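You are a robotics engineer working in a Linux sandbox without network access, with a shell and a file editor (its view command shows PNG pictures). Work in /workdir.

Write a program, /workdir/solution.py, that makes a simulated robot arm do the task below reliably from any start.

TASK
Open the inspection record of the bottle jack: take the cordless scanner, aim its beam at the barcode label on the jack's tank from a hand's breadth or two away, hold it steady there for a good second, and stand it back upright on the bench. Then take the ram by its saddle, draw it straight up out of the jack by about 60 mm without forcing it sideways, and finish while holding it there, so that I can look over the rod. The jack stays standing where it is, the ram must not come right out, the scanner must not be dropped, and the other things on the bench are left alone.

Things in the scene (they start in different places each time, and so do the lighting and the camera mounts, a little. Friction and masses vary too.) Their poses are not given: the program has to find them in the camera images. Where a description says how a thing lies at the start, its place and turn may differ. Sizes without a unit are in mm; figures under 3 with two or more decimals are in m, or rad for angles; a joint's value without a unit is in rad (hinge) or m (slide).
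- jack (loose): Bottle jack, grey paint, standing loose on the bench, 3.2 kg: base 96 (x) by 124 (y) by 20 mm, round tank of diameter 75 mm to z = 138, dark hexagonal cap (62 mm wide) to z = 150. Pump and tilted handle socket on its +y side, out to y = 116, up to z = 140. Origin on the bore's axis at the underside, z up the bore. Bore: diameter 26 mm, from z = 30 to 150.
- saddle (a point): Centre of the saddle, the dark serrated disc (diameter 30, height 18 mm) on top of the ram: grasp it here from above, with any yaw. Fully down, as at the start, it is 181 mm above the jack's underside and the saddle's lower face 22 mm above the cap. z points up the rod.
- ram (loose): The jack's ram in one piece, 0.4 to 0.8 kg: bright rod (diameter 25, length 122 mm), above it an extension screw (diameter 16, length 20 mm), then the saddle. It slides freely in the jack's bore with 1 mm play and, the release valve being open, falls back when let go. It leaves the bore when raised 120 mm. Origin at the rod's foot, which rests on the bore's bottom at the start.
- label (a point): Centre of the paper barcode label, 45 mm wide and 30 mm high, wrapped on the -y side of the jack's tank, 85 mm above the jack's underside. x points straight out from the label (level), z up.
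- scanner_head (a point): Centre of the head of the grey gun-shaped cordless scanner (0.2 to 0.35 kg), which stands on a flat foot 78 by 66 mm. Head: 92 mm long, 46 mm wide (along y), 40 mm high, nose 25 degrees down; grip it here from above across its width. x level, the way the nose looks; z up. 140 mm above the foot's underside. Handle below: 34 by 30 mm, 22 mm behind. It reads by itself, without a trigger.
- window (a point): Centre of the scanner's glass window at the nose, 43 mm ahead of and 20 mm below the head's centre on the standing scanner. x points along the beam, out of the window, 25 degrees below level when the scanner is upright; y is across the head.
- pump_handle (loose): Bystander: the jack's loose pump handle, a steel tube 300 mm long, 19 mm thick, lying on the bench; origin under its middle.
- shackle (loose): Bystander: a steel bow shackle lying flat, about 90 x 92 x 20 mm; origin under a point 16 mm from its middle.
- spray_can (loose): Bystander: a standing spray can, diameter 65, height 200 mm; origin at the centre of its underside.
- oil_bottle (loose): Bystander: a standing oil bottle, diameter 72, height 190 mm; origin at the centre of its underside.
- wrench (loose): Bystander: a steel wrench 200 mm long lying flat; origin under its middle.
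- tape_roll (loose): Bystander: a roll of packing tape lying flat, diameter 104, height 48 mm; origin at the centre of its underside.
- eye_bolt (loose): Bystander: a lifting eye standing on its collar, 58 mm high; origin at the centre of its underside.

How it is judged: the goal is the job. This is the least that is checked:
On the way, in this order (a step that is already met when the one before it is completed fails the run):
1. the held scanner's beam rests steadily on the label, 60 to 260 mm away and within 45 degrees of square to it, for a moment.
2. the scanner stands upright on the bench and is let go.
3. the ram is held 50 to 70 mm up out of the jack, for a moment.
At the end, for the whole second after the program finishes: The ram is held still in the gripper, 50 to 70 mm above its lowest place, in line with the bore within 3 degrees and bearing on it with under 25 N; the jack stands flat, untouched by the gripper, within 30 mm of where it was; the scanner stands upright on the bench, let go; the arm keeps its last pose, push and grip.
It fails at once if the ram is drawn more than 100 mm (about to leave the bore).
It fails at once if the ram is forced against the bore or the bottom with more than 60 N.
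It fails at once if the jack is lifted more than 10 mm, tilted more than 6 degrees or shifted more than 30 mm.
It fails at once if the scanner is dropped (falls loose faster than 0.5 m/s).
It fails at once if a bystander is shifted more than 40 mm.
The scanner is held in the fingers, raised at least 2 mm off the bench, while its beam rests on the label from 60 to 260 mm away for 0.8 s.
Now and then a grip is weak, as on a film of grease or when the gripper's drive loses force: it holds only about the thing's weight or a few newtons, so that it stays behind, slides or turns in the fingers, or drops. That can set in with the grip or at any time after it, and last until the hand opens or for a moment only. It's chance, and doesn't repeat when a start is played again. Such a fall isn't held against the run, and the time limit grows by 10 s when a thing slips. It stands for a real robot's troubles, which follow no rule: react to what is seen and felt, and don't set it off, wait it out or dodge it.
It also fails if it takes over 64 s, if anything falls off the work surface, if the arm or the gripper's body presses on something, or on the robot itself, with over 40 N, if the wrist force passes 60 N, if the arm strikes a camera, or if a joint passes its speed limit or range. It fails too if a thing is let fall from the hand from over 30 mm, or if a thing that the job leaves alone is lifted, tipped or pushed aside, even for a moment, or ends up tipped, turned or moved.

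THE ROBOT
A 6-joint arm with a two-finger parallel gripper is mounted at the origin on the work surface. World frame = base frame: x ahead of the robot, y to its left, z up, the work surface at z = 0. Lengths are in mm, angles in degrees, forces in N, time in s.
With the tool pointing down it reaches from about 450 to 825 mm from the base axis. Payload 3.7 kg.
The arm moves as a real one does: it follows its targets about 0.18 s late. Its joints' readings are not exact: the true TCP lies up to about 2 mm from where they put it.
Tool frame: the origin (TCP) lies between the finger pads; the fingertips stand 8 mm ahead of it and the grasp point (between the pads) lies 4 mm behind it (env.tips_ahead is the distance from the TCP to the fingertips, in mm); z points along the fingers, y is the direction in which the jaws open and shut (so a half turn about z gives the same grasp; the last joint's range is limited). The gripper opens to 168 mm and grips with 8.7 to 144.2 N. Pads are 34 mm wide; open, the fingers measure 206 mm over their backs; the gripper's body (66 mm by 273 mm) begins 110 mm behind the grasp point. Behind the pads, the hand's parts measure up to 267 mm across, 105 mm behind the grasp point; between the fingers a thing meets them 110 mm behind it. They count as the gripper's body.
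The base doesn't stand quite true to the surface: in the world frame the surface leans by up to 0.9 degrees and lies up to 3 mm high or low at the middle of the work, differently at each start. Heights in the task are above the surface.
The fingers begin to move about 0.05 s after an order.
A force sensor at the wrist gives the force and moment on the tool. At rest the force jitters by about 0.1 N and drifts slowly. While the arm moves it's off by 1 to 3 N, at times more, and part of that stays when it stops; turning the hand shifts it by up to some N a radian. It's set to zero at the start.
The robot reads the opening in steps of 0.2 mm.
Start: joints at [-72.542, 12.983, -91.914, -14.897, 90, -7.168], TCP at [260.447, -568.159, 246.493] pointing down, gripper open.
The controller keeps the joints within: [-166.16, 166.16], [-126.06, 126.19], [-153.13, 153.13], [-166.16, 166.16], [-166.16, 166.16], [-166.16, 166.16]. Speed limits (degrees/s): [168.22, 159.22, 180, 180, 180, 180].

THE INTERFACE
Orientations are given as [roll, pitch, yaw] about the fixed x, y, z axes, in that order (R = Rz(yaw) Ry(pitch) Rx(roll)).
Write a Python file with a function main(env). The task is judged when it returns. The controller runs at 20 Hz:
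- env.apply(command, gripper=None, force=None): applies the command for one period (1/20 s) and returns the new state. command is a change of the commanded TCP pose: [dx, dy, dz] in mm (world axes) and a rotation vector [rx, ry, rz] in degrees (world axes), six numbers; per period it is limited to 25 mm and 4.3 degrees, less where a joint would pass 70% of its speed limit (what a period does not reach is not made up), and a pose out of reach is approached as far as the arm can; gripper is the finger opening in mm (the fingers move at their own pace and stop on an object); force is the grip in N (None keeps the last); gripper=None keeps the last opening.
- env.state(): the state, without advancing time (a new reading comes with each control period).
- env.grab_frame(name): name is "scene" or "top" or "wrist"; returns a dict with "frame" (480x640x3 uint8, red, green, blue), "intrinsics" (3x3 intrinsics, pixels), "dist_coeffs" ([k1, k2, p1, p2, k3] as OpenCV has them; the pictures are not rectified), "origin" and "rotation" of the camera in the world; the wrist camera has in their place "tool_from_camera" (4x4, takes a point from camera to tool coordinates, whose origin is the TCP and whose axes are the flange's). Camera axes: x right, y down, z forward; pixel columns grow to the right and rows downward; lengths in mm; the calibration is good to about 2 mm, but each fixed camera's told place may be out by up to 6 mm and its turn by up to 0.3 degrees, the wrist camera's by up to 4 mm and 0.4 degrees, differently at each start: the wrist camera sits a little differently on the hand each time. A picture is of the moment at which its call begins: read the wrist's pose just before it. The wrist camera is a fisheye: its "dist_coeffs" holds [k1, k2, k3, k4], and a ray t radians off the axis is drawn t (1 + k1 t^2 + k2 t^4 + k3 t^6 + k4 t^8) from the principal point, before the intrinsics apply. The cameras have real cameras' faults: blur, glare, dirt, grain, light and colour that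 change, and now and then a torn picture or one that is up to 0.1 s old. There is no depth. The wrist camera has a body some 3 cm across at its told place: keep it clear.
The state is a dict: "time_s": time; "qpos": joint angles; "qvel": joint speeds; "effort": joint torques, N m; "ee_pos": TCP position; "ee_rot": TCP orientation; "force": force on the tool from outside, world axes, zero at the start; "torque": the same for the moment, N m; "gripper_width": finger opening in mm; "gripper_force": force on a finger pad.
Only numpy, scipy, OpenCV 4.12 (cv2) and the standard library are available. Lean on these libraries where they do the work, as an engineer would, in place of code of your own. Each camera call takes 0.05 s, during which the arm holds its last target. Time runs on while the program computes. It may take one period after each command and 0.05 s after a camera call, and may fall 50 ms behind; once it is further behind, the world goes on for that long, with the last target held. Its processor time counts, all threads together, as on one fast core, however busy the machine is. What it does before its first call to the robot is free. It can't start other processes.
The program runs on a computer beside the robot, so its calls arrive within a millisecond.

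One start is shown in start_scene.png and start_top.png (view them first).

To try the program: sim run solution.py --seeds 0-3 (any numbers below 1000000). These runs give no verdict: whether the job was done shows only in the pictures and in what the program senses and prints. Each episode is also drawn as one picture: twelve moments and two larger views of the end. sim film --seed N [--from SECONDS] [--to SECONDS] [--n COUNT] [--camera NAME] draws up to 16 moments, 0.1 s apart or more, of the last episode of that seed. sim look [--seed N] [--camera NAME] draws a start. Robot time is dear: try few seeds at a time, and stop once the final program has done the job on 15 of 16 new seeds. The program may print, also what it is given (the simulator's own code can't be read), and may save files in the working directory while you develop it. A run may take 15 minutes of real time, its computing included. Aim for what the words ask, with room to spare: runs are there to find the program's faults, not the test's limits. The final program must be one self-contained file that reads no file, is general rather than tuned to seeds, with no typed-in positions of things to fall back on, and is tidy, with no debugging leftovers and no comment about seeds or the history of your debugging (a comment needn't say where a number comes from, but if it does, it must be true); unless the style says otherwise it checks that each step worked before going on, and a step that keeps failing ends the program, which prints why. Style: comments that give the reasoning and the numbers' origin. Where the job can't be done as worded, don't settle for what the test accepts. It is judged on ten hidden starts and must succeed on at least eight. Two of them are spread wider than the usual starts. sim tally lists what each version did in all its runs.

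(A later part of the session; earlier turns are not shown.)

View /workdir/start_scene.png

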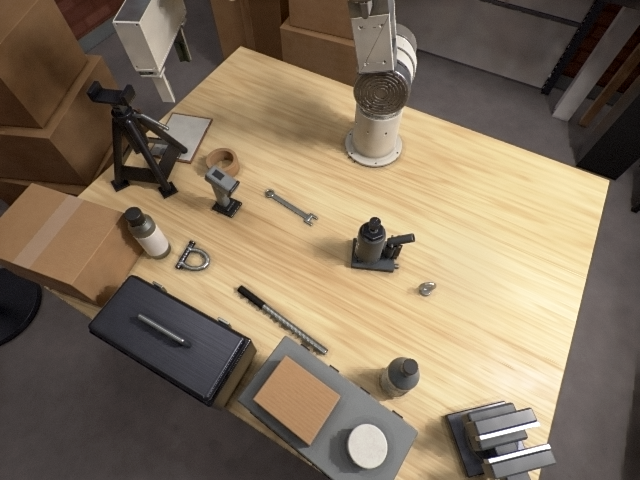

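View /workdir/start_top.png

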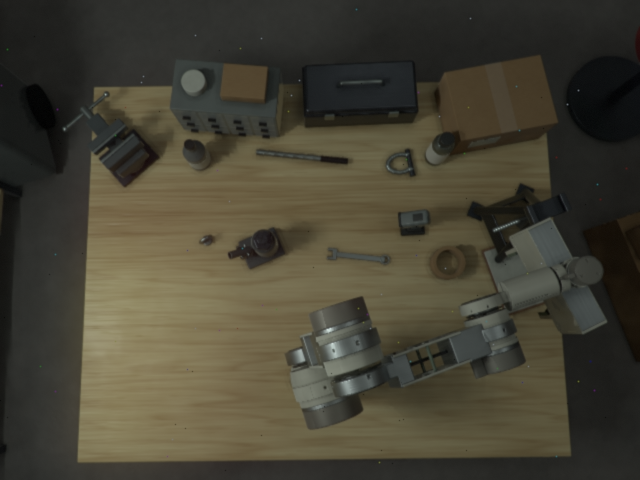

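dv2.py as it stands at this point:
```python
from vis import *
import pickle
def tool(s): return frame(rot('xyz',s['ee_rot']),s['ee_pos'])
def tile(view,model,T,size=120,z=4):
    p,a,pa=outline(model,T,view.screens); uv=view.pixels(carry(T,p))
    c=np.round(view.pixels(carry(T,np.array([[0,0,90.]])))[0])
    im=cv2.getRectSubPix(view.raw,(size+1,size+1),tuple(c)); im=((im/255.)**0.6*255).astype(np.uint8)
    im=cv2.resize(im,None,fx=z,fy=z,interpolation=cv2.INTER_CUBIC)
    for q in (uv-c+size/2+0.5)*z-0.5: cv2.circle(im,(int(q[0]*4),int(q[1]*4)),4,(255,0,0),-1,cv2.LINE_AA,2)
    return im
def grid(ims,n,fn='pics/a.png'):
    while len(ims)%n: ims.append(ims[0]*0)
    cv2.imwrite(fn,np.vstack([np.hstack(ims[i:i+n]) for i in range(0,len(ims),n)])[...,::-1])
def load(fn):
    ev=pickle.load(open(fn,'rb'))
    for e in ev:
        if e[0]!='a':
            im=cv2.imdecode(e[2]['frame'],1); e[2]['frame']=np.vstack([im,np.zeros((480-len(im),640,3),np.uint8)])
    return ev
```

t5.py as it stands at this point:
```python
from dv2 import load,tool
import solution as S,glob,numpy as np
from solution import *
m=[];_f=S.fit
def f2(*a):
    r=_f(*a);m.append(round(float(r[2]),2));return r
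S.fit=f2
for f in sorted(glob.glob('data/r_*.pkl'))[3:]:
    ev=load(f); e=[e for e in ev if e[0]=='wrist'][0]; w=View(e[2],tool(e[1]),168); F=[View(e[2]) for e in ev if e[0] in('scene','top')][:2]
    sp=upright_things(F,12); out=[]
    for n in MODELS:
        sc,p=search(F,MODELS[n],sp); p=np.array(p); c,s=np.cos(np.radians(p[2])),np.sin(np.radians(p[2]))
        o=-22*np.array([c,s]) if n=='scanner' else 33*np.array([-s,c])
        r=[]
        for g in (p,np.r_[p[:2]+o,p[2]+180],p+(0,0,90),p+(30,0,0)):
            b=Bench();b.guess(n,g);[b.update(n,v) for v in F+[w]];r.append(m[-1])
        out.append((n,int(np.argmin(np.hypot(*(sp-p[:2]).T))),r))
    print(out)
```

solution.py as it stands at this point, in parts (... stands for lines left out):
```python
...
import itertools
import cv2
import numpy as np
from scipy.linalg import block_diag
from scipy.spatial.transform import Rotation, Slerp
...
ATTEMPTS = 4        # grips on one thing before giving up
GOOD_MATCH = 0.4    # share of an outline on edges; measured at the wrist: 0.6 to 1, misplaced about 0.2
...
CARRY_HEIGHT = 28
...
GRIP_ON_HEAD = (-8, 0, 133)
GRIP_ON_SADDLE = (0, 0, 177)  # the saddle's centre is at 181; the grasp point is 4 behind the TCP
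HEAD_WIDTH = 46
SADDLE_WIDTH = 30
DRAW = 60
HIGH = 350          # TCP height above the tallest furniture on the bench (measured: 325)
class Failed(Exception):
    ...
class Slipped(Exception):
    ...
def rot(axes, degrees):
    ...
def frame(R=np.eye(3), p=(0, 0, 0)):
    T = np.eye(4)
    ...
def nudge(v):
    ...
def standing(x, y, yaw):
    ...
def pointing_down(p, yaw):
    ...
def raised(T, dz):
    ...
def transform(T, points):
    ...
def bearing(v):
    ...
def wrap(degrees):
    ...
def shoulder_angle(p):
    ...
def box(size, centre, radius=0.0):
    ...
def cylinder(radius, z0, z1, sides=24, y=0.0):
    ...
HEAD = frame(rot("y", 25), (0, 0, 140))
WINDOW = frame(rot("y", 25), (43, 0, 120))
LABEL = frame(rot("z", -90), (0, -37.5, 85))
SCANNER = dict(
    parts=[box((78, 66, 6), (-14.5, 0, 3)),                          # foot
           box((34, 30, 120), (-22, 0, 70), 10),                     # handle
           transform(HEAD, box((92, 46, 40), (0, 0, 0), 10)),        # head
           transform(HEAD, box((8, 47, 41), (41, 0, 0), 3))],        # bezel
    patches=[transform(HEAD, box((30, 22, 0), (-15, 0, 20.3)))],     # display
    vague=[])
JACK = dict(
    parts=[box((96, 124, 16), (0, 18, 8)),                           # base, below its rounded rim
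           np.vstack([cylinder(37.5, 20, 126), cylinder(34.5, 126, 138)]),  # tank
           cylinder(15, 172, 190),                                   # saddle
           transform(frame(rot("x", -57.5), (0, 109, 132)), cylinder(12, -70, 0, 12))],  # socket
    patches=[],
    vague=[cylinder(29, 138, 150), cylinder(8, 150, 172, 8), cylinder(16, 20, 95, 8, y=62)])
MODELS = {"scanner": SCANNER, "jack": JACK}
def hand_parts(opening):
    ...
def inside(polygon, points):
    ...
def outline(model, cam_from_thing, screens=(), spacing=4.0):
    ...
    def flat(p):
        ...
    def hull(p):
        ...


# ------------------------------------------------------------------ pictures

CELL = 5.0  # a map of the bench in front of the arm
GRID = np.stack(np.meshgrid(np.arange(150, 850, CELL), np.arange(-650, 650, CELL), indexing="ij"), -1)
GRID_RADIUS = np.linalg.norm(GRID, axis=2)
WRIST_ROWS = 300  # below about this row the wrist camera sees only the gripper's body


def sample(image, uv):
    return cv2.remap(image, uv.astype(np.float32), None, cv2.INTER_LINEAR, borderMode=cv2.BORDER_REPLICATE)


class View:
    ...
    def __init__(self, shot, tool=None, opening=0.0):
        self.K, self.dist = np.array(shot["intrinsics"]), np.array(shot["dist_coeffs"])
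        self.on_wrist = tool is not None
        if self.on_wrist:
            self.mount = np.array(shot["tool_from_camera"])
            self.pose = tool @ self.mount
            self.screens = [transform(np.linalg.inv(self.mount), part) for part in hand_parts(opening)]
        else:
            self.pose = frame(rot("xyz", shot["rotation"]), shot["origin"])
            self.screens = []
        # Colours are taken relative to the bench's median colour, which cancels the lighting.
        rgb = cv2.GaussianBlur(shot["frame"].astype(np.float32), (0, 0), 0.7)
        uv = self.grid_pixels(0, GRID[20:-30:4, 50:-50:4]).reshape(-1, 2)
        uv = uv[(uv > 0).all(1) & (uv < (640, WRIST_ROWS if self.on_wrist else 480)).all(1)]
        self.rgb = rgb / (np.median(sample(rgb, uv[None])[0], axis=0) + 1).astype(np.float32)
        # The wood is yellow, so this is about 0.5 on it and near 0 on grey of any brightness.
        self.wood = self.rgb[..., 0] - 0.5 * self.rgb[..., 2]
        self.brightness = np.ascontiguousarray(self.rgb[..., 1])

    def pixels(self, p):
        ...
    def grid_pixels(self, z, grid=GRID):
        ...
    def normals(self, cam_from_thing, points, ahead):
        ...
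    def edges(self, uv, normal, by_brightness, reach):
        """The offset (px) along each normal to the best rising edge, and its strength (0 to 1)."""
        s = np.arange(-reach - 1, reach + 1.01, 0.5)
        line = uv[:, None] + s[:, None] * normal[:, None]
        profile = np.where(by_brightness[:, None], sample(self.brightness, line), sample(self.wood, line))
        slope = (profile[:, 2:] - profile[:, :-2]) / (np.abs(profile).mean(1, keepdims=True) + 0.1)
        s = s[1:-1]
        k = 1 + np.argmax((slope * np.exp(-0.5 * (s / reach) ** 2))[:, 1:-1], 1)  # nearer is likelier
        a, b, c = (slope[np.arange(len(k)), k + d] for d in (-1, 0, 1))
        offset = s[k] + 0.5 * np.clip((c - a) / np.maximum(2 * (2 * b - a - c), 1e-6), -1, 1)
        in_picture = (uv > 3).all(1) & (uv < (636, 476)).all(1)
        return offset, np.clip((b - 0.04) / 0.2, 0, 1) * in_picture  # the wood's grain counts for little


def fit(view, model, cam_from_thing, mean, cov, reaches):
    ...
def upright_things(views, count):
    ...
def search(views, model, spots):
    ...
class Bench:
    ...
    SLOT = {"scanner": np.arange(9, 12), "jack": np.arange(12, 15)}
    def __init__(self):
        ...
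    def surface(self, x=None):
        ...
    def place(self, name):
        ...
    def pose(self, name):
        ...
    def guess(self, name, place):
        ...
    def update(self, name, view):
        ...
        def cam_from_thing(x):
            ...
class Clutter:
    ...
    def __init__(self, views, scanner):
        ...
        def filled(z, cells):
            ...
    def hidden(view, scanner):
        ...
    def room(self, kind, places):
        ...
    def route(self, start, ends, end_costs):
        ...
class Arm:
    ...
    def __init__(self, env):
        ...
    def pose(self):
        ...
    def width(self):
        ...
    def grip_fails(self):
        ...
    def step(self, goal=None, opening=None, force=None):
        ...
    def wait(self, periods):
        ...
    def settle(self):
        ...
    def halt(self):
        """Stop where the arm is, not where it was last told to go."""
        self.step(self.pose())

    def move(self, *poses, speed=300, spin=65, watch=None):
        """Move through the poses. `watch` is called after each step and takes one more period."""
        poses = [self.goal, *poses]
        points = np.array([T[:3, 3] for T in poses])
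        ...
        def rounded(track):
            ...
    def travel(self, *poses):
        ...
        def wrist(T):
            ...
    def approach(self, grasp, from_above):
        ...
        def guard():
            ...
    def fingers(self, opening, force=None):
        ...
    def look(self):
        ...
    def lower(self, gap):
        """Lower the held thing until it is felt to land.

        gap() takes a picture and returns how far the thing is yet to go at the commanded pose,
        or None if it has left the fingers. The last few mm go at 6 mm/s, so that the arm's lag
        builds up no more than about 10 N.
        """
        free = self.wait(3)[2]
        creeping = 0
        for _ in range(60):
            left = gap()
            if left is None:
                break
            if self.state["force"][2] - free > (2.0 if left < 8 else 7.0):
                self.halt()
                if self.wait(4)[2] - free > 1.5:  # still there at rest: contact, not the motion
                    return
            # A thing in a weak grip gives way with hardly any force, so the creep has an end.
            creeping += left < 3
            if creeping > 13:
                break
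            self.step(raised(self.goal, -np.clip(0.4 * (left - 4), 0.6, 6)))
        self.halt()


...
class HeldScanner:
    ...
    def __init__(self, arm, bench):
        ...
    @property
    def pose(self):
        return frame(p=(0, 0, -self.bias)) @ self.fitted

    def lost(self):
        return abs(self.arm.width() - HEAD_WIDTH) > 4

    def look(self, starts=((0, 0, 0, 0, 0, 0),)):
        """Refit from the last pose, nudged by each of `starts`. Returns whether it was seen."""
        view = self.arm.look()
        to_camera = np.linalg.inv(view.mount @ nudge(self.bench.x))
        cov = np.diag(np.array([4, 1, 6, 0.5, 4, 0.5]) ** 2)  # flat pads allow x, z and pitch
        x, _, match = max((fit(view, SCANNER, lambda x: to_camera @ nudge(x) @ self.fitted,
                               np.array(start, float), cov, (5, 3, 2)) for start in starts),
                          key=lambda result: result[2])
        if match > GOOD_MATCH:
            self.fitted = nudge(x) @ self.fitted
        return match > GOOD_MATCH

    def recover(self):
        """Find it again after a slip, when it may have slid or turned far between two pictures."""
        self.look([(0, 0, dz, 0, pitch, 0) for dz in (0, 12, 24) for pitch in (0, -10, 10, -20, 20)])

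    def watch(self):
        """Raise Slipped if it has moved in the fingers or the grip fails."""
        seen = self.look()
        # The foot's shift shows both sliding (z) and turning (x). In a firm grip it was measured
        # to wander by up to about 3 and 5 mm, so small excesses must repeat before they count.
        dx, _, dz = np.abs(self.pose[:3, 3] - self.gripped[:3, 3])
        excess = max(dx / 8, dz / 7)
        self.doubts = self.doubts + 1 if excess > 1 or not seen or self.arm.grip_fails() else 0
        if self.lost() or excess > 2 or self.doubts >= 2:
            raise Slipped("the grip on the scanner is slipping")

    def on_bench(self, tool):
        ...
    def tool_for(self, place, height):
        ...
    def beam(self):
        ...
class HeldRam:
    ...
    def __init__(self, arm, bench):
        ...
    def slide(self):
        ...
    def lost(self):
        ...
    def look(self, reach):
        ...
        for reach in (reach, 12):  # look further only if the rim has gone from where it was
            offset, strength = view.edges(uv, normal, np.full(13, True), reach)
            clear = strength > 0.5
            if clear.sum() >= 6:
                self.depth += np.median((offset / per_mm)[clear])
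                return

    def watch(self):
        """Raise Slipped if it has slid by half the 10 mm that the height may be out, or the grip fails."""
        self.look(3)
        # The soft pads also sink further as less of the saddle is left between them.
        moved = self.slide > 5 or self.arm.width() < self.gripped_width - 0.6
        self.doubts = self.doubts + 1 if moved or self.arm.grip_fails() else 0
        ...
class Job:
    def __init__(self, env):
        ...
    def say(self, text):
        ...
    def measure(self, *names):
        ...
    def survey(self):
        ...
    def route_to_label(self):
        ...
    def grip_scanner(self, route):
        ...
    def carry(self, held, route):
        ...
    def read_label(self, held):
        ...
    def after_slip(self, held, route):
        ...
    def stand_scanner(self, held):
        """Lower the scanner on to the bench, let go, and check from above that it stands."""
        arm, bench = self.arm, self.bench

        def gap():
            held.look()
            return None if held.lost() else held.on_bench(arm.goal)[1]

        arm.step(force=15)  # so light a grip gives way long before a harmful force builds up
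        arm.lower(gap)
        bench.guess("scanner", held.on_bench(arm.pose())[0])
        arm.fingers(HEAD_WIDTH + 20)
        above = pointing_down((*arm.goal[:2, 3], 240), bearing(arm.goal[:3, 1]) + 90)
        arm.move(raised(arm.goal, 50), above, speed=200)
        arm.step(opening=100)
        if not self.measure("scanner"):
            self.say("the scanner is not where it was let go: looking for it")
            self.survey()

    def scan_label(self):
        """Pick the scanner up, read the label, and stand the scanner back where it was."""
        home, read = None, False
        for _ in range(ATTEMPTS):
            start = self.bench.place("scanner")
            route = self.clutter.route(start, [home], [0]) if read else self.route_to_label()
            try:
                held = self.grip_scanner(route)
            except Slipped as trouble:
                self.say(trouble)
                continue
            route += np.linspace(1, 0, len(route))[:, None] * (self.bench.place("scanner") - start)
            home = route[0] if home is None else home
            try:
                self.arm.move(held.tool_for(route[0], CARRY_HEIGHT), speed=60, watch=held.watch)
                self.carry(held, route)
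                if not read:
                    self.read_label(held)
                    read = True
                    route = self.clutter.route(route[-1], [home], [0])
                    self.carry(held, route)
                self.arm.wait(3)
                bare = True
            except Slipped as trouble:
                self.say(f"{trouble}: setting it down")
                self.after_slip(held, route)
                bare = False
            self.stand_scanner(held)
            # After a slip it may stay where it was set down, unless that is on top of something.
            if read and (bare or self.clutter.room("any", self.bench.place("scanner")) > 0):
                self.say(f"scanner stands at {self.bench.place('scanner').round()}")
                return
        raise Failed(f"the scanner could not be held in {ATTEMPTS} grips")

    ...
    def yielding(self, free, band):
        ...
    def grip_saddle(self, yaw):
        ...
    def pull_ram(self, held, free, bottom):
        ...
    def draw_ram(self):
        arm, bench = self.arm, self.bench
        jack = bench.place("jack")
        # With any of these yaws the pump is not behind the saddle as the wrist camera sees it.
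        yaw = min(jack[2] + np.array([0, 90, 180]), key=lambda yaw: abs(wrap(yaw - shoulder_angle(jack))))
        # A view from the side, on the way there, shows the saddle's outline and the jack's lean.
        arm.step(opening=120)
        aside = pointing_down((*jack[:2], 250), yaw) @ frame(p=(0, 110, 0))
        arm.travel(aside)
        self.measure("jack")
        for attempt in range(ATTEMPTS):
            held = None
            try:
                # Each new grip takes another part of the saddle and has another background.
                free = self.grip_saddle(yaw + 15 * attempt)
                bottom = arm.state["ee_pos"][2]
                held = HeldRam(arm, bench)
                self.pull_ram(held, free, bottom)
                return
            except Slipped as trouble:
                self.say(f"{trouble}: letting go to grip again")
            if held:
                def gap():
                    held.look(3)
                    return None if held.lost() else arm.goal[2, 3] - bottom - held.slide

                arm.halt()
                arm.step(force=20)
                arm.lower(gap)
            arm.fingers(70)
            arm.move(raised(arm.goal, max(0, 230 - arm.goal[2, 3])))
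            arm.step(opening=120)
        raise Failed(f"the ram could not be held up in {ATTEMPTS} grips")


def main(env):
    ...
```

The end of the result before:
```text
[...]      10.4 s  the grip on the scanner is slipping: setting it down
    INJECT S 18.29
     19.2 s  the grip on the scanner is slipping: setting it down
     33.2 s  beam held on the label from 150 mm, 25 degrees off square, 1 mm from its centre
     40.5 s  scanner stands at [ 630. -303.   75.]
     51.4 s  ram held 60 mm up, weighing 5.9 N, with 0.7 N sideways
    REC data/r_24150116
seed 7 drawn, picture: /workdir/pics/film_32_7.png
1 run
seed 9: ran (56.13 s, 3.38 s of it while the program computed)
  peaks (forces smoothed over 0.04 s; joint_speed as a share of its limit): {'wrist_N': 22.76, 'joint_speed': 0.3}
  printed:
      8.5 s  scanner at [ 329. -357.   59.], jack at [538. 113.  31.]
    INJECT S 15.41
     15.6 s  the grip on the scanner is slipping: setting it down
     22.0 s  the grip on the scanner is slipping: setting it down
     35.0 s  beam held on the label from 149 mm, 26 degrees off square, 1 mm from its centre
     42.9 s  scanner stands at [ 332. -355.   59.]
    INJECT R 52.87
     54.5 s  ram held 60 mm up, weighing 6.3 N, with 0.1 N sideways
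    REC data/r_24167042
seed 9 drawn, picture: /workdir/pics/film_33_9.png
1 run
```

```bash
cd /workdir; echo 7; awk '($1>9&&$1<13)||($1>18.1&&$1<21)' data/r_24150116.txt | cut -c1-150; echo 9; awk '($1>15.2&&$1<19)||($1>20&&$1<25)' data/r_24167042.txt | cut -c1-150; sim film --seed 9 --from 14.5 --to 25 --n 12
```

```text
7
9.78 S 0.79 [-0.83 -0.93 -2.45] [2.45 0.39] 45.8 30.0 [-1.06 -1.23  0.84] [ 627.7  -309.76  129.58]
9.83 S 0.81 [-0.69 -0.96 -3.83] [3.78 0.55] 45.8 30.0 [-0.68 -1.13  0.54] [ 627.68 -309.7   129.53]
9.93 S 0.81 [-0.66 -0.97 -0.45] [0.36 0.61] 45.8 30.0 [-0.27 -1.42  0.24] [ 627.7  -309.64  129.49]
10.03 S 0.81 [-0.64 -0.95 -0.58] [0.48 0.63] 45.8 30.0 [-0.32 -1.62  0.2 ] [ 627.72 -309.56  129.49]
10.13 S 0.81 [-0.68 -1.   -0.22] [0.19 0.64] 45.8 30.0 [ 0.71 -0.89 -2.74] [ 627.29 -309.15  129.56]
10.23 S 0.71 [ 3.83 -1.04  1.65] [0.21 1.22] 45.8 30.0 [-0.83 -0.14 -4.72] [ 626.37 -308.25  131.45]
10.33 S 0.68 [ 9.18 -1.04  3.14] [4.89 3.28] 45.8 30.0 [-0.04  0.   -3.32] [ 626.77 -308.81  137.61]
10.43 S 0.61 [12.18 -1.07  3.87] [11.36  4.54] 45.8 30.0 [-0.59 -1.09 -2.43] [ 627.17 -309.33  144.77]
10.73 S 0.2 [-1.54 -1.07  5.25] [13.83  0.35] 45.8 30.0 [-0.9  -0.47 -2.65] [ 627.9  -309.93  148.73]
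10.98 S 0.87 [-1.41 -1.1   1.72] [13.39  0.18] 46.0 15.0 [ 0.28 -0.58 -2.85] [ 627.26 -309.44  144.76]
11.08 S 0.87 [-1.07 -1.08  0.92] [14.22  0.19] 46.0 15.0 [ 0.28 -0.66 -3.12] [ 627.36 -309.4   144.78]
11.18 S 0.87 [-1.28 -1.11  0.95] [14.07  0.2 ] 46.0 15.0 [ 0.14 -0.54 -2.73] [ 627.75 -309.65  144.66]
11.28 S 0.86 [-1.26 -1.1   0.73] [12.16  0.23] 46.0 15.0 [-0.42 -0.67 -2.6 ] [ 627.71 -309.84  142.53]
11.38 S 0.83 [-1.4  -1.11  0.76] [8.89 0.31] 46.0 15.0 [ 0.33 -1.   -3.18] [ 627.25 -309.64  139.29]
11.48 S 0.83 [-1.18 -1.02  0.39] [7.16 0.31] 46.0 15.0 [ 0.05 -1.22 -3.78] [ 627.09 -309.62  137.19]
11.58 S 0.83 [-1.33 -1.03  0.37] [6.37 0.35] 46.0 15.0 [-0.01 -0.83 -3.27] [ 627.23 -309.7   136.37]
11.68 S 0.84 [-1.13 -0.97 -0.06] [6.39 0.32] 46.0 15.0 [ 0.23 -0.94 -2.95] [ 627.35 -309.76  135.96]
11.78 S 0.82 [-1.19 -1.    0.14] [5.65 0.3 ] 46.0 15.0 [ 0.1  -1.1  -3.01] [ 627.39 -309.76  135.42]
11.88 S 0.83 [-1.2  -0.97 -0.  ] [5.06 0.34] 46.0 15.0 [ 0.36 -0.84 -3.4 ] [ 627.35 -309.75  134.7 ]
11.98 S 0.83 [-1.29 -1.    0.12] [4.28 0.36] 46.0 15.0 [ 0.4  -0.55 -2.97] [ 627.29 -309.77  134.04]
12.08 S 0.83 [-1.23 -0.98  0.22] [3.53 0.32] 46.0 15.0 [-0.02 -0.55 -3.42] [ 627.31 -309.74  133.38]
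12.18 S 0.82 [-1.01 -0.95  0.07] [3.07 0.28] 46.0 15.0 [ 0.15 -0.6  -2.92] [ 627.29 -309.75  132.77]
12.28 S 0.84 [-1.08 -0.99  0.35] [2.2  0.25] 46.0 15.0 [ 0.3  -0.56 -3.17] [ 627.31 -309.74  132.19]
12.38 S 0.77 [ 5.25 -0.95  1.98] [-0.    2.05] 46.0 15.0 [ 0.49 -0.62 -3.15] [ 627.27 -309.76  131.57]
12.48 S 0.7 [ 5.63 -0.98  2.26] [-0.86  2.2 ] 46.0 15.0 [-0.21 -0.83 -3.11] [ 627.29 -309.77  130.98]
12.58 S 0.74 [ 3.78 -0.95  1.78] [-1.02  1.54] 46.0 15.0 [ 0.09 -0.77 -2.99] [ 627.3  -309.73  130.36]
12.68 S 0.78 [ 3.81 -0.96  1.64] [-1.45  1.53] 46.0 15.0 [ 0.26 -0.35 -3.32] [ 627.29 -309.76  129.78]
12.78 S 0.77 [ 3.72 -0.92  1.36] [-1.41  1.44] 46.0 15.0 [-0.84 -0.35  1.19] [ 627.53 -309.91  129.55]
18.49 S 0.79 [-0.79 -1.22 -1.31] [1.31 0.23] 46.5 0.0 [ 0.13 -0.73  0.06] [ 628.02 -310.77  129.42]
18.54 S 0.8 [-0.67 -1.3  -2.  ] [2.   0.31] 46.5 0.0 [-0.01 -0.59  0.04] [ 628.05 -310.69  129.42]
18.64 S 0.82 [-0.65 -1.3  -0.15] [0.21 0.38] 46.5 0.0 [ 0.1  -0.68 -0.01] [ 628.13 -310.62  129.48]
18.74 S 0.78 [-0.47 -1.28 -0.38] [0.38 0.35] 45.8 30.0 [-0.13 -1.04  0.31] [ 628.12 -310.58  129.42]
18.84 S 0.75 [ 2.53 -1.31  0.81] [-0.7  0.8] 45.8 30.0 [ 0.3  -0.75 -2.49] [ 627.6  -310.18  129.52]
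18.94 S 0.77 [ 3.96 -1.31  1.8 ] [0.29 1.32] 45.8 30.0 [-0.53 -0.21 -3.83] [ 626.8  -309.47  131.51]
19.04 S 0.71 [ 7.71 -1.33  3.09] [5.13 2.84] 45.8 30.0 [ 0.   -0.55 -3.94] [ 627.24 -310.01  137.63]
19.14 S 0.64 [11.72 -1.37  4.19] [11.2   4.45] 45.8 30.0 [ 1.17 -0.73 -3.39] [ 627.65 -310.69  144.78]
19.24 S 0.57 [18.8  -1.41  5.3 ] [16.16  7.06] 45.8 30.0 [ 0.79 -0.88 -3.54] [ 627.71 -310.98  150.8 ]
19.6 S 0.11 [-1.44 -1.36  5.74] [18.56  0.56] 45.8 30.0 [-0.24 -0.89 -3.6 ] [ 628.23 -311.61  153.77]
19.85 S 0.89 [-1.15 -1.45  2.45] [19.32  0.24] 46.0 15.0 [-0.14 -0.69 -3.28] [ 627.89 -311.34  151.24]
19.95 S 0.9 [-1.02 -1.47  1.46] [20.3   0.16] 46.0 15.0 [-0.07 -0.5  -3.22] [ 627.88 -311.34  151.23]
20.05 S 0.89 [-0.98 -1.45  1.07] [19.82  0.26] 46.0 15.0 [ 0.18 -0.71 -1.83] [ 628.35 -311.68  150.35]
20.15 S 0.89 [-0.98 -1.46  0.8 ] [15.76  0.2 ] 46.0 15.0 [-0.54  0.   -2.51] [ 628.12 -311.48  146.02]
20.25 S 0.88 [-1.   -1.44  0.73] [10.91  0.07] 46.0 15.0 [ 0.35  0.33 -3.39] [ 627.57 -311.15  141.11]
20.35 S 0.87 [-1.05 -1.43  0.71] [8.08 0.09] 46.0 15.0 [-0.15 -0.46 -3.17] [ 627.5  -311.1   138.26]
20.45 S 0.85 [-1.   -1.41  0.53] [7.13 0.1 ] 46.0 15.0 [ 0.06 -0.44 -3.49] [ 627.75 -311.29  137.12]
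20.55 S 0.84 [-1.03 -1.39  0.37] [6.64 0.14] 46.0 15.0 [-0.13 -0.66 -3.2 ] [ 627.87 -311.37  136.47]
20.65 S 0.84 [-1.01 -1.38  0.18] [6.24 0.15] 46.0 15.0 [ 0.21 -0.79 -2.77] [ 627.94 -311.38  135.89]
20.75 S 0.82 [-0.97 -1.35  0.03] [5.73 0.15] 46.0 15.0 [-0.13 -0.8  -3.  ] [ 627.95 -311.38  135.22]
20.85 S 0.83 [-1.01 -1.34  0.13] [4.88 0.14] 46.0 15.0 [ 0.5  -0.45 -2.75] [ 627.86 -311.38  134.48]
20.95 S 0.83 [-0.98 -1.32  0.05] [4.28 0.13] 46.0 15.0 [ 0.   -0.28 -2.95] [ 627.86 -311.34  133.8 ]
9
15.21 S 0.77 [-1.02 -0.06 -2.02] [28.41  0.45] 46.0 29.9 [ 0.01 -1.07 -3.3 ] [ 326.54 -352.78  161.39]
15.31 S 0.78 [-1.05  0.04 -1.45] [27.48  0.15] 46.0 29.9 [-0.88 -0.64 -4.47] [ 325.11 -345.1   161.01]
15.41 S 0.78 [-1.05 -0.11 -2.18] [28.99  0.03] 46.0 29.9 [-0.38 -0.68 -4.35] [ 324.58 -336.01  161.74]
15.51 S 0.81 [-1.1  -0.03 -2.03] [29.58  0.17] 46.0 29.9 [-1.8  -0.93 -4.59] [ 326.   -325.54  162.39]
15.61 S 0.65 [-1.29  1.1  10.64] [17.55  0.09] 55.2 0.0 [-1.58  0.52  0.49] [ 329.58 -314.89  162.92]
16.11 S 0.34 [-1.29  1.1  10.64] [16.8   0.23] 50.4 0.0 [-0.9  -1.    0.09] [ 330.28 -311.85  162.14]
17.66 fit 0.78 [  -2.49   -0.64    0.71    0.02   -0.29    0.03   -1.91   -0.5     0.5   324.92 -321.46   71.62  538.94  114.28   30.96]
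17.76 route [ 325. -321.   72.  376. -227.   92.  628.  -82.  113.] [49. 53. 55. 56. 52. 49. 44. 39. 33. 26. 18.  6.  0.  1.  0.  0.  0. 15. 36. 59. 7
18.51 fit 0.74 [  -2.44   -0.63    0.75    0.01   -0.29    0.03   -1.88   -0.51    0.51  324.83 -321.57   71.58  538.87  114.27   30.96]
21.41 S 0.94 [-1.07 -0.72 -2.07] [2.07 0.57] 45.8 30.0 [-1.23 -0.18  1.75] [ 323.22 -327.83  134.96]
21.46 S 0.94 [-1.02 -0.76 -2.48] [2.45 0.61] 45.8 30.0 [-1.28  0.06  1.72] [ 323.22 -327.82  134.94]
21.56 S 0.93 [-1.02 -0.82 -0.09] [0.15 0.62] 45.8 30.0 [-1.29 -0.16  1.67] [ 323.27 -327.87  135.02]
21.66 S 0.94 [-1.03 -0.82  0.02] [-0.03  0.61] 45.8 30.0 [-1.33 -0.83  1.97] [ 323.22 -327.8   134.95]
21.76 S 0.93 [-0.83 -1.18  0.23] [-0.18  0.62] 45.8 30.0 [-0.79 -0.88 -3.28] [ 322.67 -326.86  135.  ]
21.86 S 0.91 [-0.88 -1.18  1.6 ] [1.18 0.66] 45.8 30.0 [-1.11 -0.1  -2.56] [ 322.44 -326.26  137.73]
21.96 S 0.9 [-2.   -1.43  8.28] [0.57 1.  ] 45.8 30.0 [-0.58 -0.37 -2.58] [ 322.91 -326.95  143.84]
22.06 S 0.89 [-2.24 -1.41 10.09] [5.37 0.87] 45.8 30.0 [-0.75 -0.6  -1.17] [ 323.26 -327.39  150.48]
22.36 S 0.38 [-3.17 -1.88 17.29] [2.03 0.78] 45.8 30.0 [ 0.53 -1.37  1.94] [ 324.17 -328.43  154.39]
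22.61 S 0.86 [-2.92 -0.71 17.26] [-0.54  0.52] 46.0 15.0 [-0.21  2.88 12.71] [ 324.19 -328.06  151.77]
22.71 S 0.85 [-2.89 -0.63 17.24] [-0.51  0.52] 46.0 15.0 [-0.3   2.53 12.44] [ 324.22 -328.06  151.77]
22.81 S 0.85 [-2.88 -0.64 17.23] [-0.55  0.47] 46.0 15.0 [-0.18  2.28 12.15] [ 324.22 -328.13  151.73]
22.91 S 0.85 [-2.93 -0.41 16.92] [-0.38  0.53] 46.0 15.1 [ 0.31  3.02 15.3 ] [ 324.45 -328.28  151.6 ]
24.71 fit 0.8 [  -2.39   -0.56    0.83    0.03   -0.3     0.03   -1.84   -0.5     0.5   326.77 -321.58   71.24  538.88  114.26   30.96]
24.77 route [ 327. -322.   71.  377. -227.   92.  628.  -82.  113.] [47. 52. 54. 54. 51. 47. 43. 38. 32. 25. 17.  6.  0.  0.  0.  0.  0. 15. 36. 59. 7
picture: /workdir/pics/part_2_9.png
```

```bash
cd /workdir; cat > t6.py <<'E'
from dv2 import load,tool,grid
from solution import *
ev=load('data/r_24150116.pkl'); W=[e for e in ev if e[0]=='wrist' and 18.6<e[1]['time_s']<19.7][1:]
a=[];b=[]
for e in W[:6]:
    v=View(e[2],tool(e[1]),46); up=lambda c:cv2.resize(c[200:325,285:385],None,fx=3.2,fy=3.2,interpolation=2)
    a.append(up(e[2]['frame'])); b.append(up(np.dstack([np.clip(v.wood*300+60,0,255).astype(np.uint8)]*3)))
grid(a+b,6)
E
python3 t6.py
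```

View /workdir/pics/a.png

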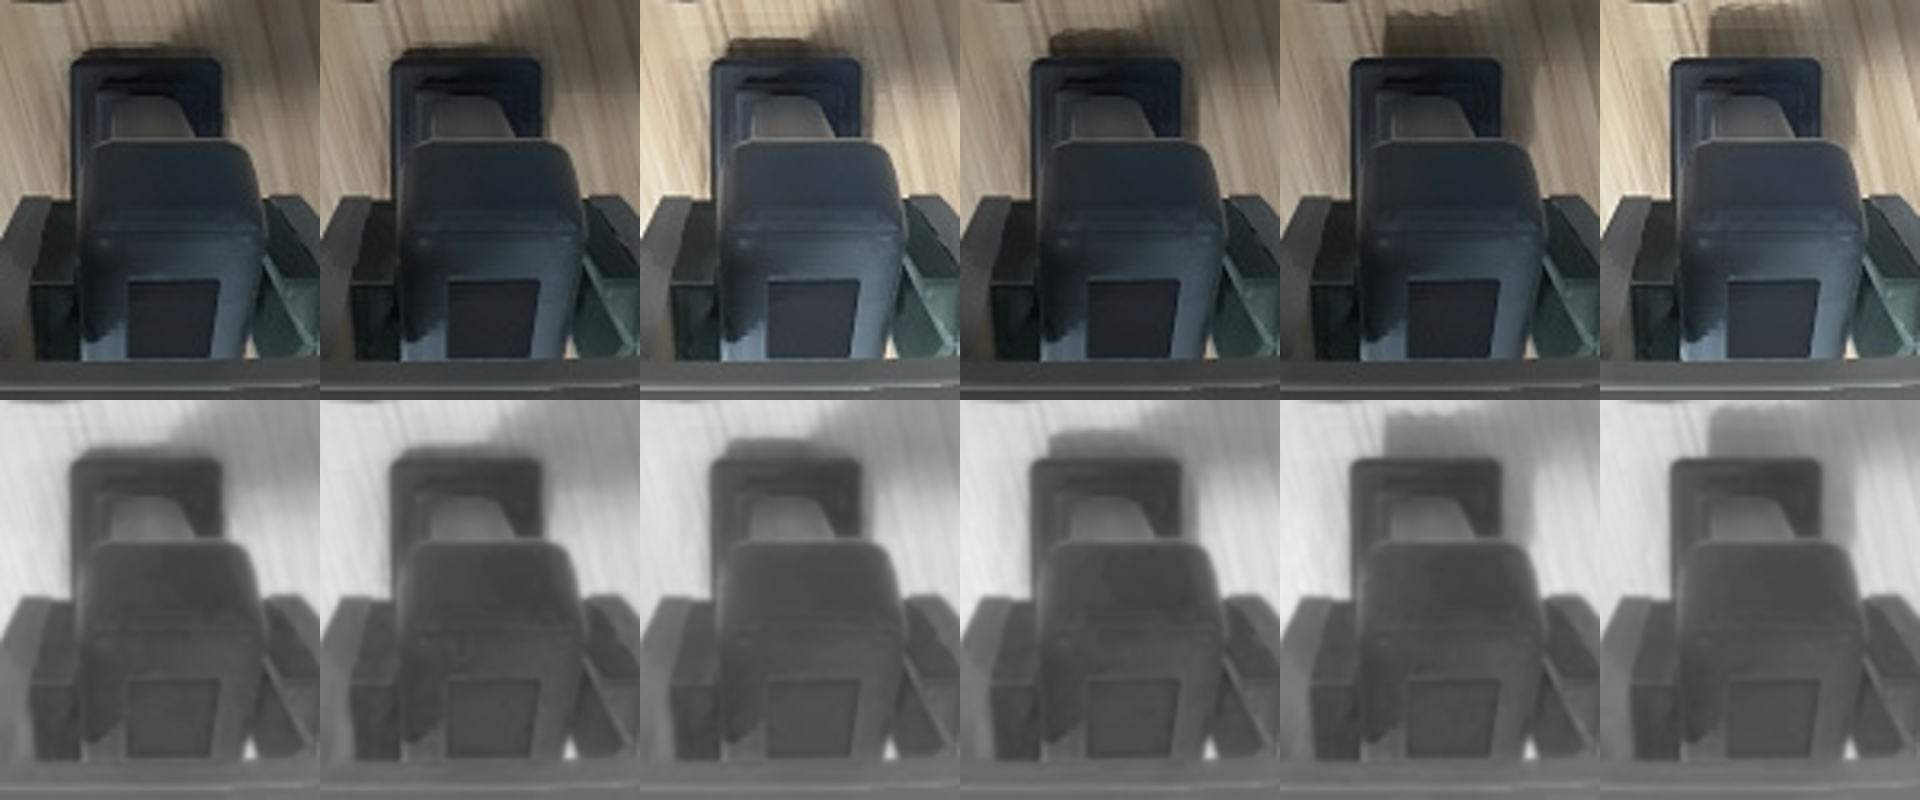

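```bash
cd /workdir; cp solution.py old.py; python3 - <<'E'
s=open('solution.py').read()
def rep(a,b):
    global s
    assert s.count(a)==1,a
    s=s.replace(a,b)
rep('''        k = 1 + np.argmax((slope * np.exp(-0.5 * (s / reach) ** 2))[:, 1:-1], 1)  # nearer is likelier
''','''        # Nearer edges are likelier, and so are those that rise from grey: a shadow's rises from wood.
        merit = (slope * np.exp(-0.5 * (s / reach) ** 2))[:, 1:-1] / (np.maximum(profile[:, :-4], 0) + 0.1)
        peak = (slope[:, 1:-1] >= slope[:, :-2]) & (slope[:, 1:-1] >= slope[:, 2:])
        k = 1 + np.argmax(np.where(peak, merit, 0.3 * merit), 1)
''')
a=s.index("    def look(self, starts=");b=s.index("    def watch(self):")
s=s[:a]+'''    def look(self, starts=None):
        """Fit from each starting pose and keep the best. Returns whether the scanner was seen.

        The pose at the grip is tried besides the last one, so that a wrong fit does not persist.
        """
        view = self.arm.look()
        to_camera = np.linalg.inv(view.mount @ nudge(self.bench.x))
        cov = np.diag(np.array([4, 1, 6, 0.5, 4, 0.5]) ** 2)  # flat pads allow x, z and pitch
        fits = []
        for start in starts or (self.fitted, frame(p=(0, 0, self.bias)) @ self.gripped):
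            x, _, match = fit(view, SCANNER, lambda x: to_camera @ nudge(x) @ start, np.zeros(6), cov,
                              (2, 2) if fits and not starts else (5, 3, 2))
            fits.append((match, nudge(x) @ start))
        match, fitted = max(fits, key=lambda result: result[0])
        if match > GOOD_MATCH:
            self.fitted = fitted
        return match > GOOD_MATCH

    def recover(self):
        """Find it again after a slip, when it may have slid or turned far between two pictures."""
        self.look([self.fitted] + [nudge([0, 0, dz, 0, pitch, 0]) @ self.gripped
                                   for dz in (0, 12, 24) for pitch in (0, -8, 8, -16, 16, -24, 24)])

'''+s[b:]
rep('''    def look(self, starts=None):
        """Fit from each starting pose and keep the best. Returns whether the scanner was seen.

        The pose at the grip is tried besides the last one, so that a wrong fit does not persist.
        """''','''    def look(self, more_starts=()):
        """Fit from several starting poses and keep the best. Returns whether the scanner was seen.

        The pose at the grip is tried besides the last one, so that a wrong fit does not persist.
        """''')
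rep('''        fits = []
        for start in starts or (self.fitted, frame(p=(0, 0, self.bias)) @ self.gripped):
            x, _, match = fit(view, SCANNER, lambda x: to_camera @ nudge(x) @ start, np.zeros(6), cov,
                              (2, 2) if fits and not starts else (5, 3, 2))
''','''        starts = [(frame(p=(0, 0, self.bias)) @ self.gripped, (2, 2))]
        starts += [(start, (5, 3, 2)) for start in (self.fitted, *more_starts)]
        fits = []
        for start, reaches in starts:
            x, _, match = fit(view, SCANNER, lambda x: to_camera @ nudge(x) @ start, np.zeros(6), cov, reaches)
''')
rep('''        self.look([self.fitted] + [nudge([0, 0, dz, 0, pitch, 0]) @ self.gripped
                                   for dz in (0, 12, 24) for pitch in (0, -8, 8, -16, 16, -24, 24)])''','''        self.look([nudge([0, 0, dz, 0, pitch, 0]) @ self.gripped
                   for dz in (0, 12, 24) for pitch in (0, -8, 8, -16, 16, -24, 24)])''')
rep('''        """Stop where the arm is, not where it was last told to go."""
        self.step(self.pose())
''','''        """Stop where the arm is, not where it was last told to go.

        A rise is let finish: taking it back would press the held thing on to whatever is below.
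        """
        here = self.pose()
        self.step(raised(here, max(0, self.goal[2, 3] - here[2, 3])))
''')
open('solution.py','w').write(s)
E
cat > t7.py <<'E'
from dv2 import load,tool
import sys,importlib,glob,numpy as np,time,re
S=importlib.import_module(sys.argv[1]); globals().update(vars(S))
np.set_printoptions(suppress=True, linewidth=220, precision=1)
m=[];_f=S.fit
def f2(*a):
    r=_f(*a);m.append(round(float(r[2]),2));return r
S.fit=f2
class A:
    def __init__(s,W): s.W=W;s.i=0
    def pose(s): return tool(s.W[0][1])
    def look(s):
        e=s.W[s.i];s.i+=1;return View(e[2],tool(e[1]),e[1]['gripper_width'])
for f in sorted(glob.glob('data/r_*.pkl')):
    ev=load(f); W=[e for e in ev if e[0]=='wrist']; F=[View(e[2]) for e in ev if e[0] in('scene','top')][:2]
    sp=upright_things(F,12); b=Bench(); del m[:]
    for n in MODELS: b.guess(n,search(F,MODELS[n],sp)[1]);[b.update(n,v) for v in F]
    w=[View(e[2],tool(e[1]),e[1]['gripper_width']) for e in W[:2]]
    b.update('scanner',w[0]);b.update('jack',w[0]);b.update('scanner',w[1]);mm=list(m)
    H=[]
    for e in W[2:]:
        if e[1]['gripper_width']>60: break
        H.append(e)
    a=A(H);h=HeldScanner(a,b);D=[];t=time.process_time()
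    while a.i<len(H): h.look();D.append(h.pose[:3,3]-h.gripped[:3,3])
    D=np.array(D);print(f[7:15],mm,'bias %.1f'%h.bias,'min',D.min(0),'max',D.max(0),len(D),'%.0f ms'%((time.process_time()-t)/len(D)*1000),flush=True)
E
export OMP_NUM_THREADS=1 OPENBLAS_NUM_THREADS=1; python3 t7.py old > o1.txt & python3 t7.py solution > o2.txt; wait; cat o1.txt; echo; cat o2.txt
```

```text
22943491 [0.61, 0.91, 0.77, 0.85, 0.87, 0.84, 0.94] bias -3.1 min [-1.6 -0.7 -2.7] max [-0.4  0.6  3.1] 84 13 ms
22945232 [0.8, 0.79, 0.85, 0.9, 0.91, 0.99, 0.84] bias 0.2 min [-2.2 -0.1 -2.1] max [ 2.8  0.2 -0.6] 82 13 ms
22963309 [0.71, 0.78, 0.85, 0.89, 0.95, 0.83, 0.74] bias -0.3 min [-1.6 -0.2 -2.6] max [4.4 0.4 0.9] 98 13 ms
23404178 [0.81, 0.81, 0.81, 0.86, 0.94, 0.88, 0.93] bias -3.5 min [-1.6 -0.4 -0.3] max [-1.2  0.5  2.1] 65 11 ms
23413968 [0.67, 0.78, 0.64, 0.83, 0.77, 0.86, 0.96] bias -3.0 min [-1.9 -1.1  0.1] max [-1.5 -0.6  3.1] 94 13 ms
23414318 [0.8, 0.85, 0.88, 0.9, 0.92, 0.84, 0.85] bias -2.0 min [-1.8 -1.  -1.4] max [-1.3 -0.4  1.4] 80 13 ms
23414436 [0.86, 0.78, 0.75, 0.84, 0.96, 0.85, 0.97] bias -2.6 min [-2.1 -1.2 -0.2] max [-0.4 -0.4  6.1] 87 12 ms
23545742 [0.87, 0.78, 0.86, 0.85, 0.86, 0.94, 0.89] bias -2.5 min [-0.7 -1.8 -1.4] max [-0.4 -1.5  0.2] 75 13 ms
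23547269 [0.72, 0.78, 0.85, 0.91, 0.92, 0.94, 0.98] bias -3.1 min [-0.2 -1.  -1.2] max [ 0.  -0.7  0.8] 64 13 ms
23553451 [0.8, 0.7, 0.79, 0.88, 0.91, 0.87, 0.95] bias -1.4 min [-2.1 -0.6 -0.7] max [-1.6 -0.3  0.6] 99 15 ms
23561056 [0.84, 0.77, 0.86, 0.77, 0.96, 0.92, 0.95] bias -0.5 min [-1.7 -0.9 -0.7] max [ 1.2 -0.7  2.1] 83 13 ms
23641230 [0.7, 0.71, 0.8, 0.92, 0.82, 0.81, 0.88] bias -3.4 min [-1.5 -0.9 -0.9] max [-0.9 -0.3  0.9] 66 15 ms
23642603 [0.36, 0.84, 0.77, 0.85, 0.93, 0.94, 0.95] bias -4.5 min [-0.9 -0.7 -1. ] max [-0.5 -0.5  0.6] 78 13 ms
23665482 [0.8, 0.87, 0.76, 0.85, 0.8, 0.7, 0.92] bias -4.7 min [-3.  -0.9 -0.9] max [ 4.1 -0.3 25.2] 63 13 ms
23673351 [0.66, 0.75, 0.89, 0.87, 0.96, 0.94, 0.97] bias -4.5 min [-1.  -1.4 -0.8] max [-0.4 -1.1  1.6] 99 12 ms
23829096 [0.36, 0.84, 0.77, 0.85, 0.95, 0.94, 0.96] bias -4.6 min [-11.5  -1.5  -0.8] max [-0.6  0.6 27.2] 73 14 ms
23862578 [0.8, 0.68, 0.79, 0.87, 0.92, 0.86, 0.96] bias -1.8 min [-1.8 -0.6 -0.5] max [ 3.   2.  29.2] 36 15 ms
24150116 [0.78, 0.79, 0.85, 0.9, 0.91, 0.9, 0.87] bias -3.6 min [-0.9 -1.1 -0.7] max [18.1 -0.9  4.5] 26 15 ms
24167042 [0.71, 0.78, 0.85, 0.89, 0.96, 0.8, 0.7] bias -0.1 min [-1.2 -0.2 -2.2] max [ 4.6  1.1 10.2] 17 15 ms

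22943491 [0.59, 0.92, 0.76, 0.83, 0.84, 0.85, 0.94] bias -3.2 min [-1.5 -0.4 -1.3] max [-0.7  0.4  2.9] 84 19 ms
22945232 [0.79, 0.79, 0.85, 0.91, 0.9, 1.0, 0.84] bias -1.5 min [-2.4 -0.1  0. ] max [-2.   0.1  2.4] 82 15 ms
22963309 [0.71, 0.78, 0.84, 0.88, 0.95, 0.82, 0.74] bias -1.7 min [-1.6 -0.3 -0.7] max [-1.1  0.4  2.2] 98 19 ms
23404178 [0.81, 0.81, 0.76, 0.85, 0.94, 0.88, 0.94] bias -2.9 min [-1.6 -0.3 -0.7] max [-1.2  0.5  1.3] 65 18 ms
23413968 [0.67, 0.78, 0.63, 0.83, 0.77, 0.88, 0.96] bias -3.0 min [-1.9 -1.1 -0.6] max [-1.5 -0.6  2.8] 94 21 ms
23414318 [0.8, 0.85, 0.87, 0.9, 0.91, 0.85, 0.84] bias -1.9 min [-1.8 -1.  -1.1] max [-1.3 -0.4  1.4] 80 21 ms
23414436 [0.85, 0.77, 0.75, 0.83, 0.96, 0.84, 0.97] bias -2.7 min [-2.  -1.1 -0.2] max [-0.4 -0.4  5.7] 87 17 ms
23545742 [0.87, 0.78, 0.85, 0.84, 0.86, 0.94, 0.89] bias -2.7 min [-0.8 -1.8 -0.5] max [-0.4 -1.5  0.8] 75 20 ms
23547269 [0.72, 0.79, 0.85, 0.91, 0.91, 0.94, 0.94] bias -2.6 min [-0.1 -1.  -2.1] max [ 0.2 -0.8  0.5] 64 20 ms
23553451 [0.79, 0.7, 0.79, 0.88, 0.91, 0.85, 0.96] bias -1.6 min [-2.1 -0.6 -0.5] max [-1.6 -0.4  0.6] 99 21 ms
23561056 [0.84, 0.77, 0.86, 0.76, 0.96, 0.92, 0.95] bias -0.5 min [-1.7 -0.8 -0.8] max [ 1.2 -0.6  1.9] 83 21 ms
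23641230 [0.7, 0.71, 0.78, 0.93, 0.81, 0.81, 0.87] bias -3.1 min [-1.5 -0.7 -1. ] max [-1.  -0.2  0.5] 66 22 ms
23642603 [0.36, 0.85, 0.76, 0.84, 0.93, 0.95, 0.95] bias -4.6 min [-0.9 -0.7 -0.8] max [-0.6 -0.5  0.7] 78 20 ms
23665482 [0.8, 0.87, 0.76, 0.85, 0.81, 0.72, 0.91] bias -4.0 min [-2.9 -0.7 -1.3] max [-0.2 -0.  24.2] 63 19 ms
23673351 [0.66, 0.76, 0.89, 0.86, 0.96, 0.94, 0.96] bias -3.6 min [-1.2 -1.3 -1.6] max [-0.5 -1.   0.9] 99 21 ms
23829096 [0.36, 0.85, 0.76, 0.84, 0.93, 0.96, 0.96] bias -3.4 min [-11.4  -1.5  -1.6] max [-0.6  0.6 25.2] 73 20 ms
23862578 [0.79, 0.68, 0.78, 0.88, 0.91, 0.86, 0.96] bias -1.7 min [-1.8 -0.6 -0.7] max [ 2.3  2.  28.9] 36 19 ms
24150116 [0.78, 0.79, 0.84, 0.89, 0.89, 0.89, 0.89] bias -2.6 min [-1.5 -1.1 -1.5] max [-0.9 -0.9  0.4] 26 18 ms
24167042 [0.71, 0.78, 0.85, 0.87, 0.95, 0.79, 0.7] bias -1.3 min [-1.3 -0.2 -0.6] max [-1.   1.  11.8] 17 18 ms
```

```bash
cd /workdir; python3 - <<'E'
s=open('solution.py').read()
def rep(a,b):
    global s
    assert s.count(a)==1,a
    s=s.replace(a,b)
rep('''        uv = self.grid_pixels(0, GRID[20:-30:4, 50:-50:4]).reshape(-1, 2)
        uv = uv[(uv > 0).all(1) & (uv < (640, WRIST_ROWS if self.on_wrist else 480)).all(1)]
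''','''        uv = self.grid_pixels(0, CELLS_FROM_MIDDLE[None])[0]
        uv = uv[(uv > 0).all(1) & (uv < (640, WRIST_ROWS if self.on_wrist else 480)).all(1)]
        uv = uv[:len(uv) // 2 + 1]  # the furniture stands at the rim
''')
rep('''WRIST_ROWS = 300''','''CELLS_FROM_MIDDLE = np.array(sorted(GRID[::4, ::4].reshape(-1, 2), key=lambda p: np.hypot(p[0] - 500, p[1])))
WRIST_ROWS = 300''')
rep('''        builds up no more than about 10 N.
''','''        builds up no more than about 15 N, and in a light grip, which gives way before the force
        could do harm.
''')
rep('''            self.step(raised(self.goal, -np.clip(0.4 * (left - 4), 0.6, 6)))''','''            self.step(raised(self.goal, -np.clip(0.4 * (left - 4), 0.6, 6)), force=18 if left < 10 else None)''')
rep('''        arm.step(force=15)  # so light a grip gives way long before a harmful force builds up
''','')
rep('''                arm.step(force=20)
''','')
rep("to wander by up to about 3 and 5 mm, so small excesses must repeat before they count.","to wander by about 3 mm; small excesses must repeat before they count.")
rep('''        bare = True
''','''        completed = True
''')
rep("                bare = False\n","                completed = False\n")
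rep("(bare or self","(completed or self")
open('solution.py','w').write(s)
E
export OMP_NUM_THREADS=1 OPENBLAS_NUM_THREADS=1; python3 t7.py solution | cut -c1-140
```

```text
22943491 [0.59, 0.91, 0.76, 0.83, 0.85, 0.86, 0.94] bias -3.3 min [-1.5 -0.3 -1.1] max [-0.7  0.5  3. ] 84 17 ms
22945232 [0.8, 0.79, 0.85, 0.91, 0.91, 0.98, 0.83] bias -0.3 min [-2.4 -0.2 -1.4] max [-2.   0.1  1.6] 82 18 ms
22963309 [0.71, 0.79, 0.84, 0.9, 0.95, 0.82, 0.75] bias -1.3 min [-1.6 -0.2 -0.8] max [-1.1  0.4  1.9] 98 19 ms
23404178 [0.81, 0.81, 0.76, 0.85, 0.93, 0.89, 0.94] bias -2.9 min [-1.6 -0.3 -0.7] max [-1.2  0.5  1.2] 65 20 ms
23413968 [0.67, 0.78, 0.64, 0.84, 0.78, 0.88, 0.96] bias -3.0 min [-1.9 -1.  -0.6] max [-1.4 -0.6  2.9] 94 20 ms
23414318 [0.8, 0.85, 0.86, 0.9, 0.92, 0.85, 0.84] bias -2.0 min [-1.8 -1.1 -1.3] max [-1.3 -0.4  1.2] 80 21 ms
23414436 [0.85, 0.78, 0.76, 0.84, 0.96, 0.84, 0.97] bias -2.3 min [-2.1 -1.1 -0.4] max [-0.5 -0.3  5.7] 87 19 ms
23545742 [0.87, 0.79, 0.85, 0.85, 0.87, 0.94, 0.89] bias -2.7 min [-0.8 -1.8 -0.5] max [-0.5 -1.5  0.8] 75 20 ms
23547269 [0.72, 0.8, 0.85, 0.91, 0.93, 0.94, 0.96] bias -3.2 min [-0.2 -1.  -1.1] max [ 0.1 -0.7  0.9] 64 18 ms
23553451 [0.8, 0.7, 0.79, 0.88, 0.9, 0.85, 0.96] bias -1.6 min [-2.1 -0.6 -0.6] max [-1.6 -0.3  0.6] 99 20 ms
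23561056 [0.84, 0.77, 0.86, 0.77, 0.95, 0.93, 0.95] bias -0.5 min [-1.7 -0.9 -0.8] max [ 1.2 -0.6  2. ] 83 25 ms
23641230 [0.7, 0.71, 0.78, 0.93, 0.81, 0.82, 0.87] bias -3.1 min [-1.5 -0.8 -1. ] max [-0.9 -0.3  0.4] 66 29 ms
23642603 [0.36, 0.85, 0.77, 0.85, 0.94, 0.95, 0.95] bias -4.6 min [-1.  -0.7 -0.8] max [-0.6 -0.5  0.7] 78 24 ms
23665482 [0.84, 0.87, 0.78, 0.85, 0.81, 0.71, 0.91] bias -4.3 min [-2.9 -0.6 -1.2] max [-0.1 -0.  24.5] 63 24 ms
23673351 [0.66, 0.76, 0.9, 0.88, 0.96, 0.94, 0.96] bias -3.6 min [-1.2 -1.4 -1.6] max [-0.4 -1.   1.2] 99 22 ms
23829096 [0.36, 0.85, 0.77, 0.85, 0.93, 0.96, 0.96] bias -3.4 min [-11.5  -1.4  -1.6] max [-0.7  0.6 25.2] 73 17 ms
23862578 [0.8, 0.68, 0.78, 0.87, 0.91, 0.85, 0.96] bias -2.1 min [-1.8 -0.6 -0.4] max [ 3.2  2.  29.4] 36 23 ms
24150116 [0.79, 0.79, 0.85, 0.9, 0.89, 0.89, 0.88] bias -2.5 min [-1.5 -1.1 -1.5] max [-0.9 -0.9  0.5] 26 23 ms
24167042 [0.72, 0.79, 0.86, 0.88, 0.95, 0.8, 0.71] bias -1.8 min [-1.3 -0.2 -0.3] max [-1.   1.  12.2] 17 30 ms
```

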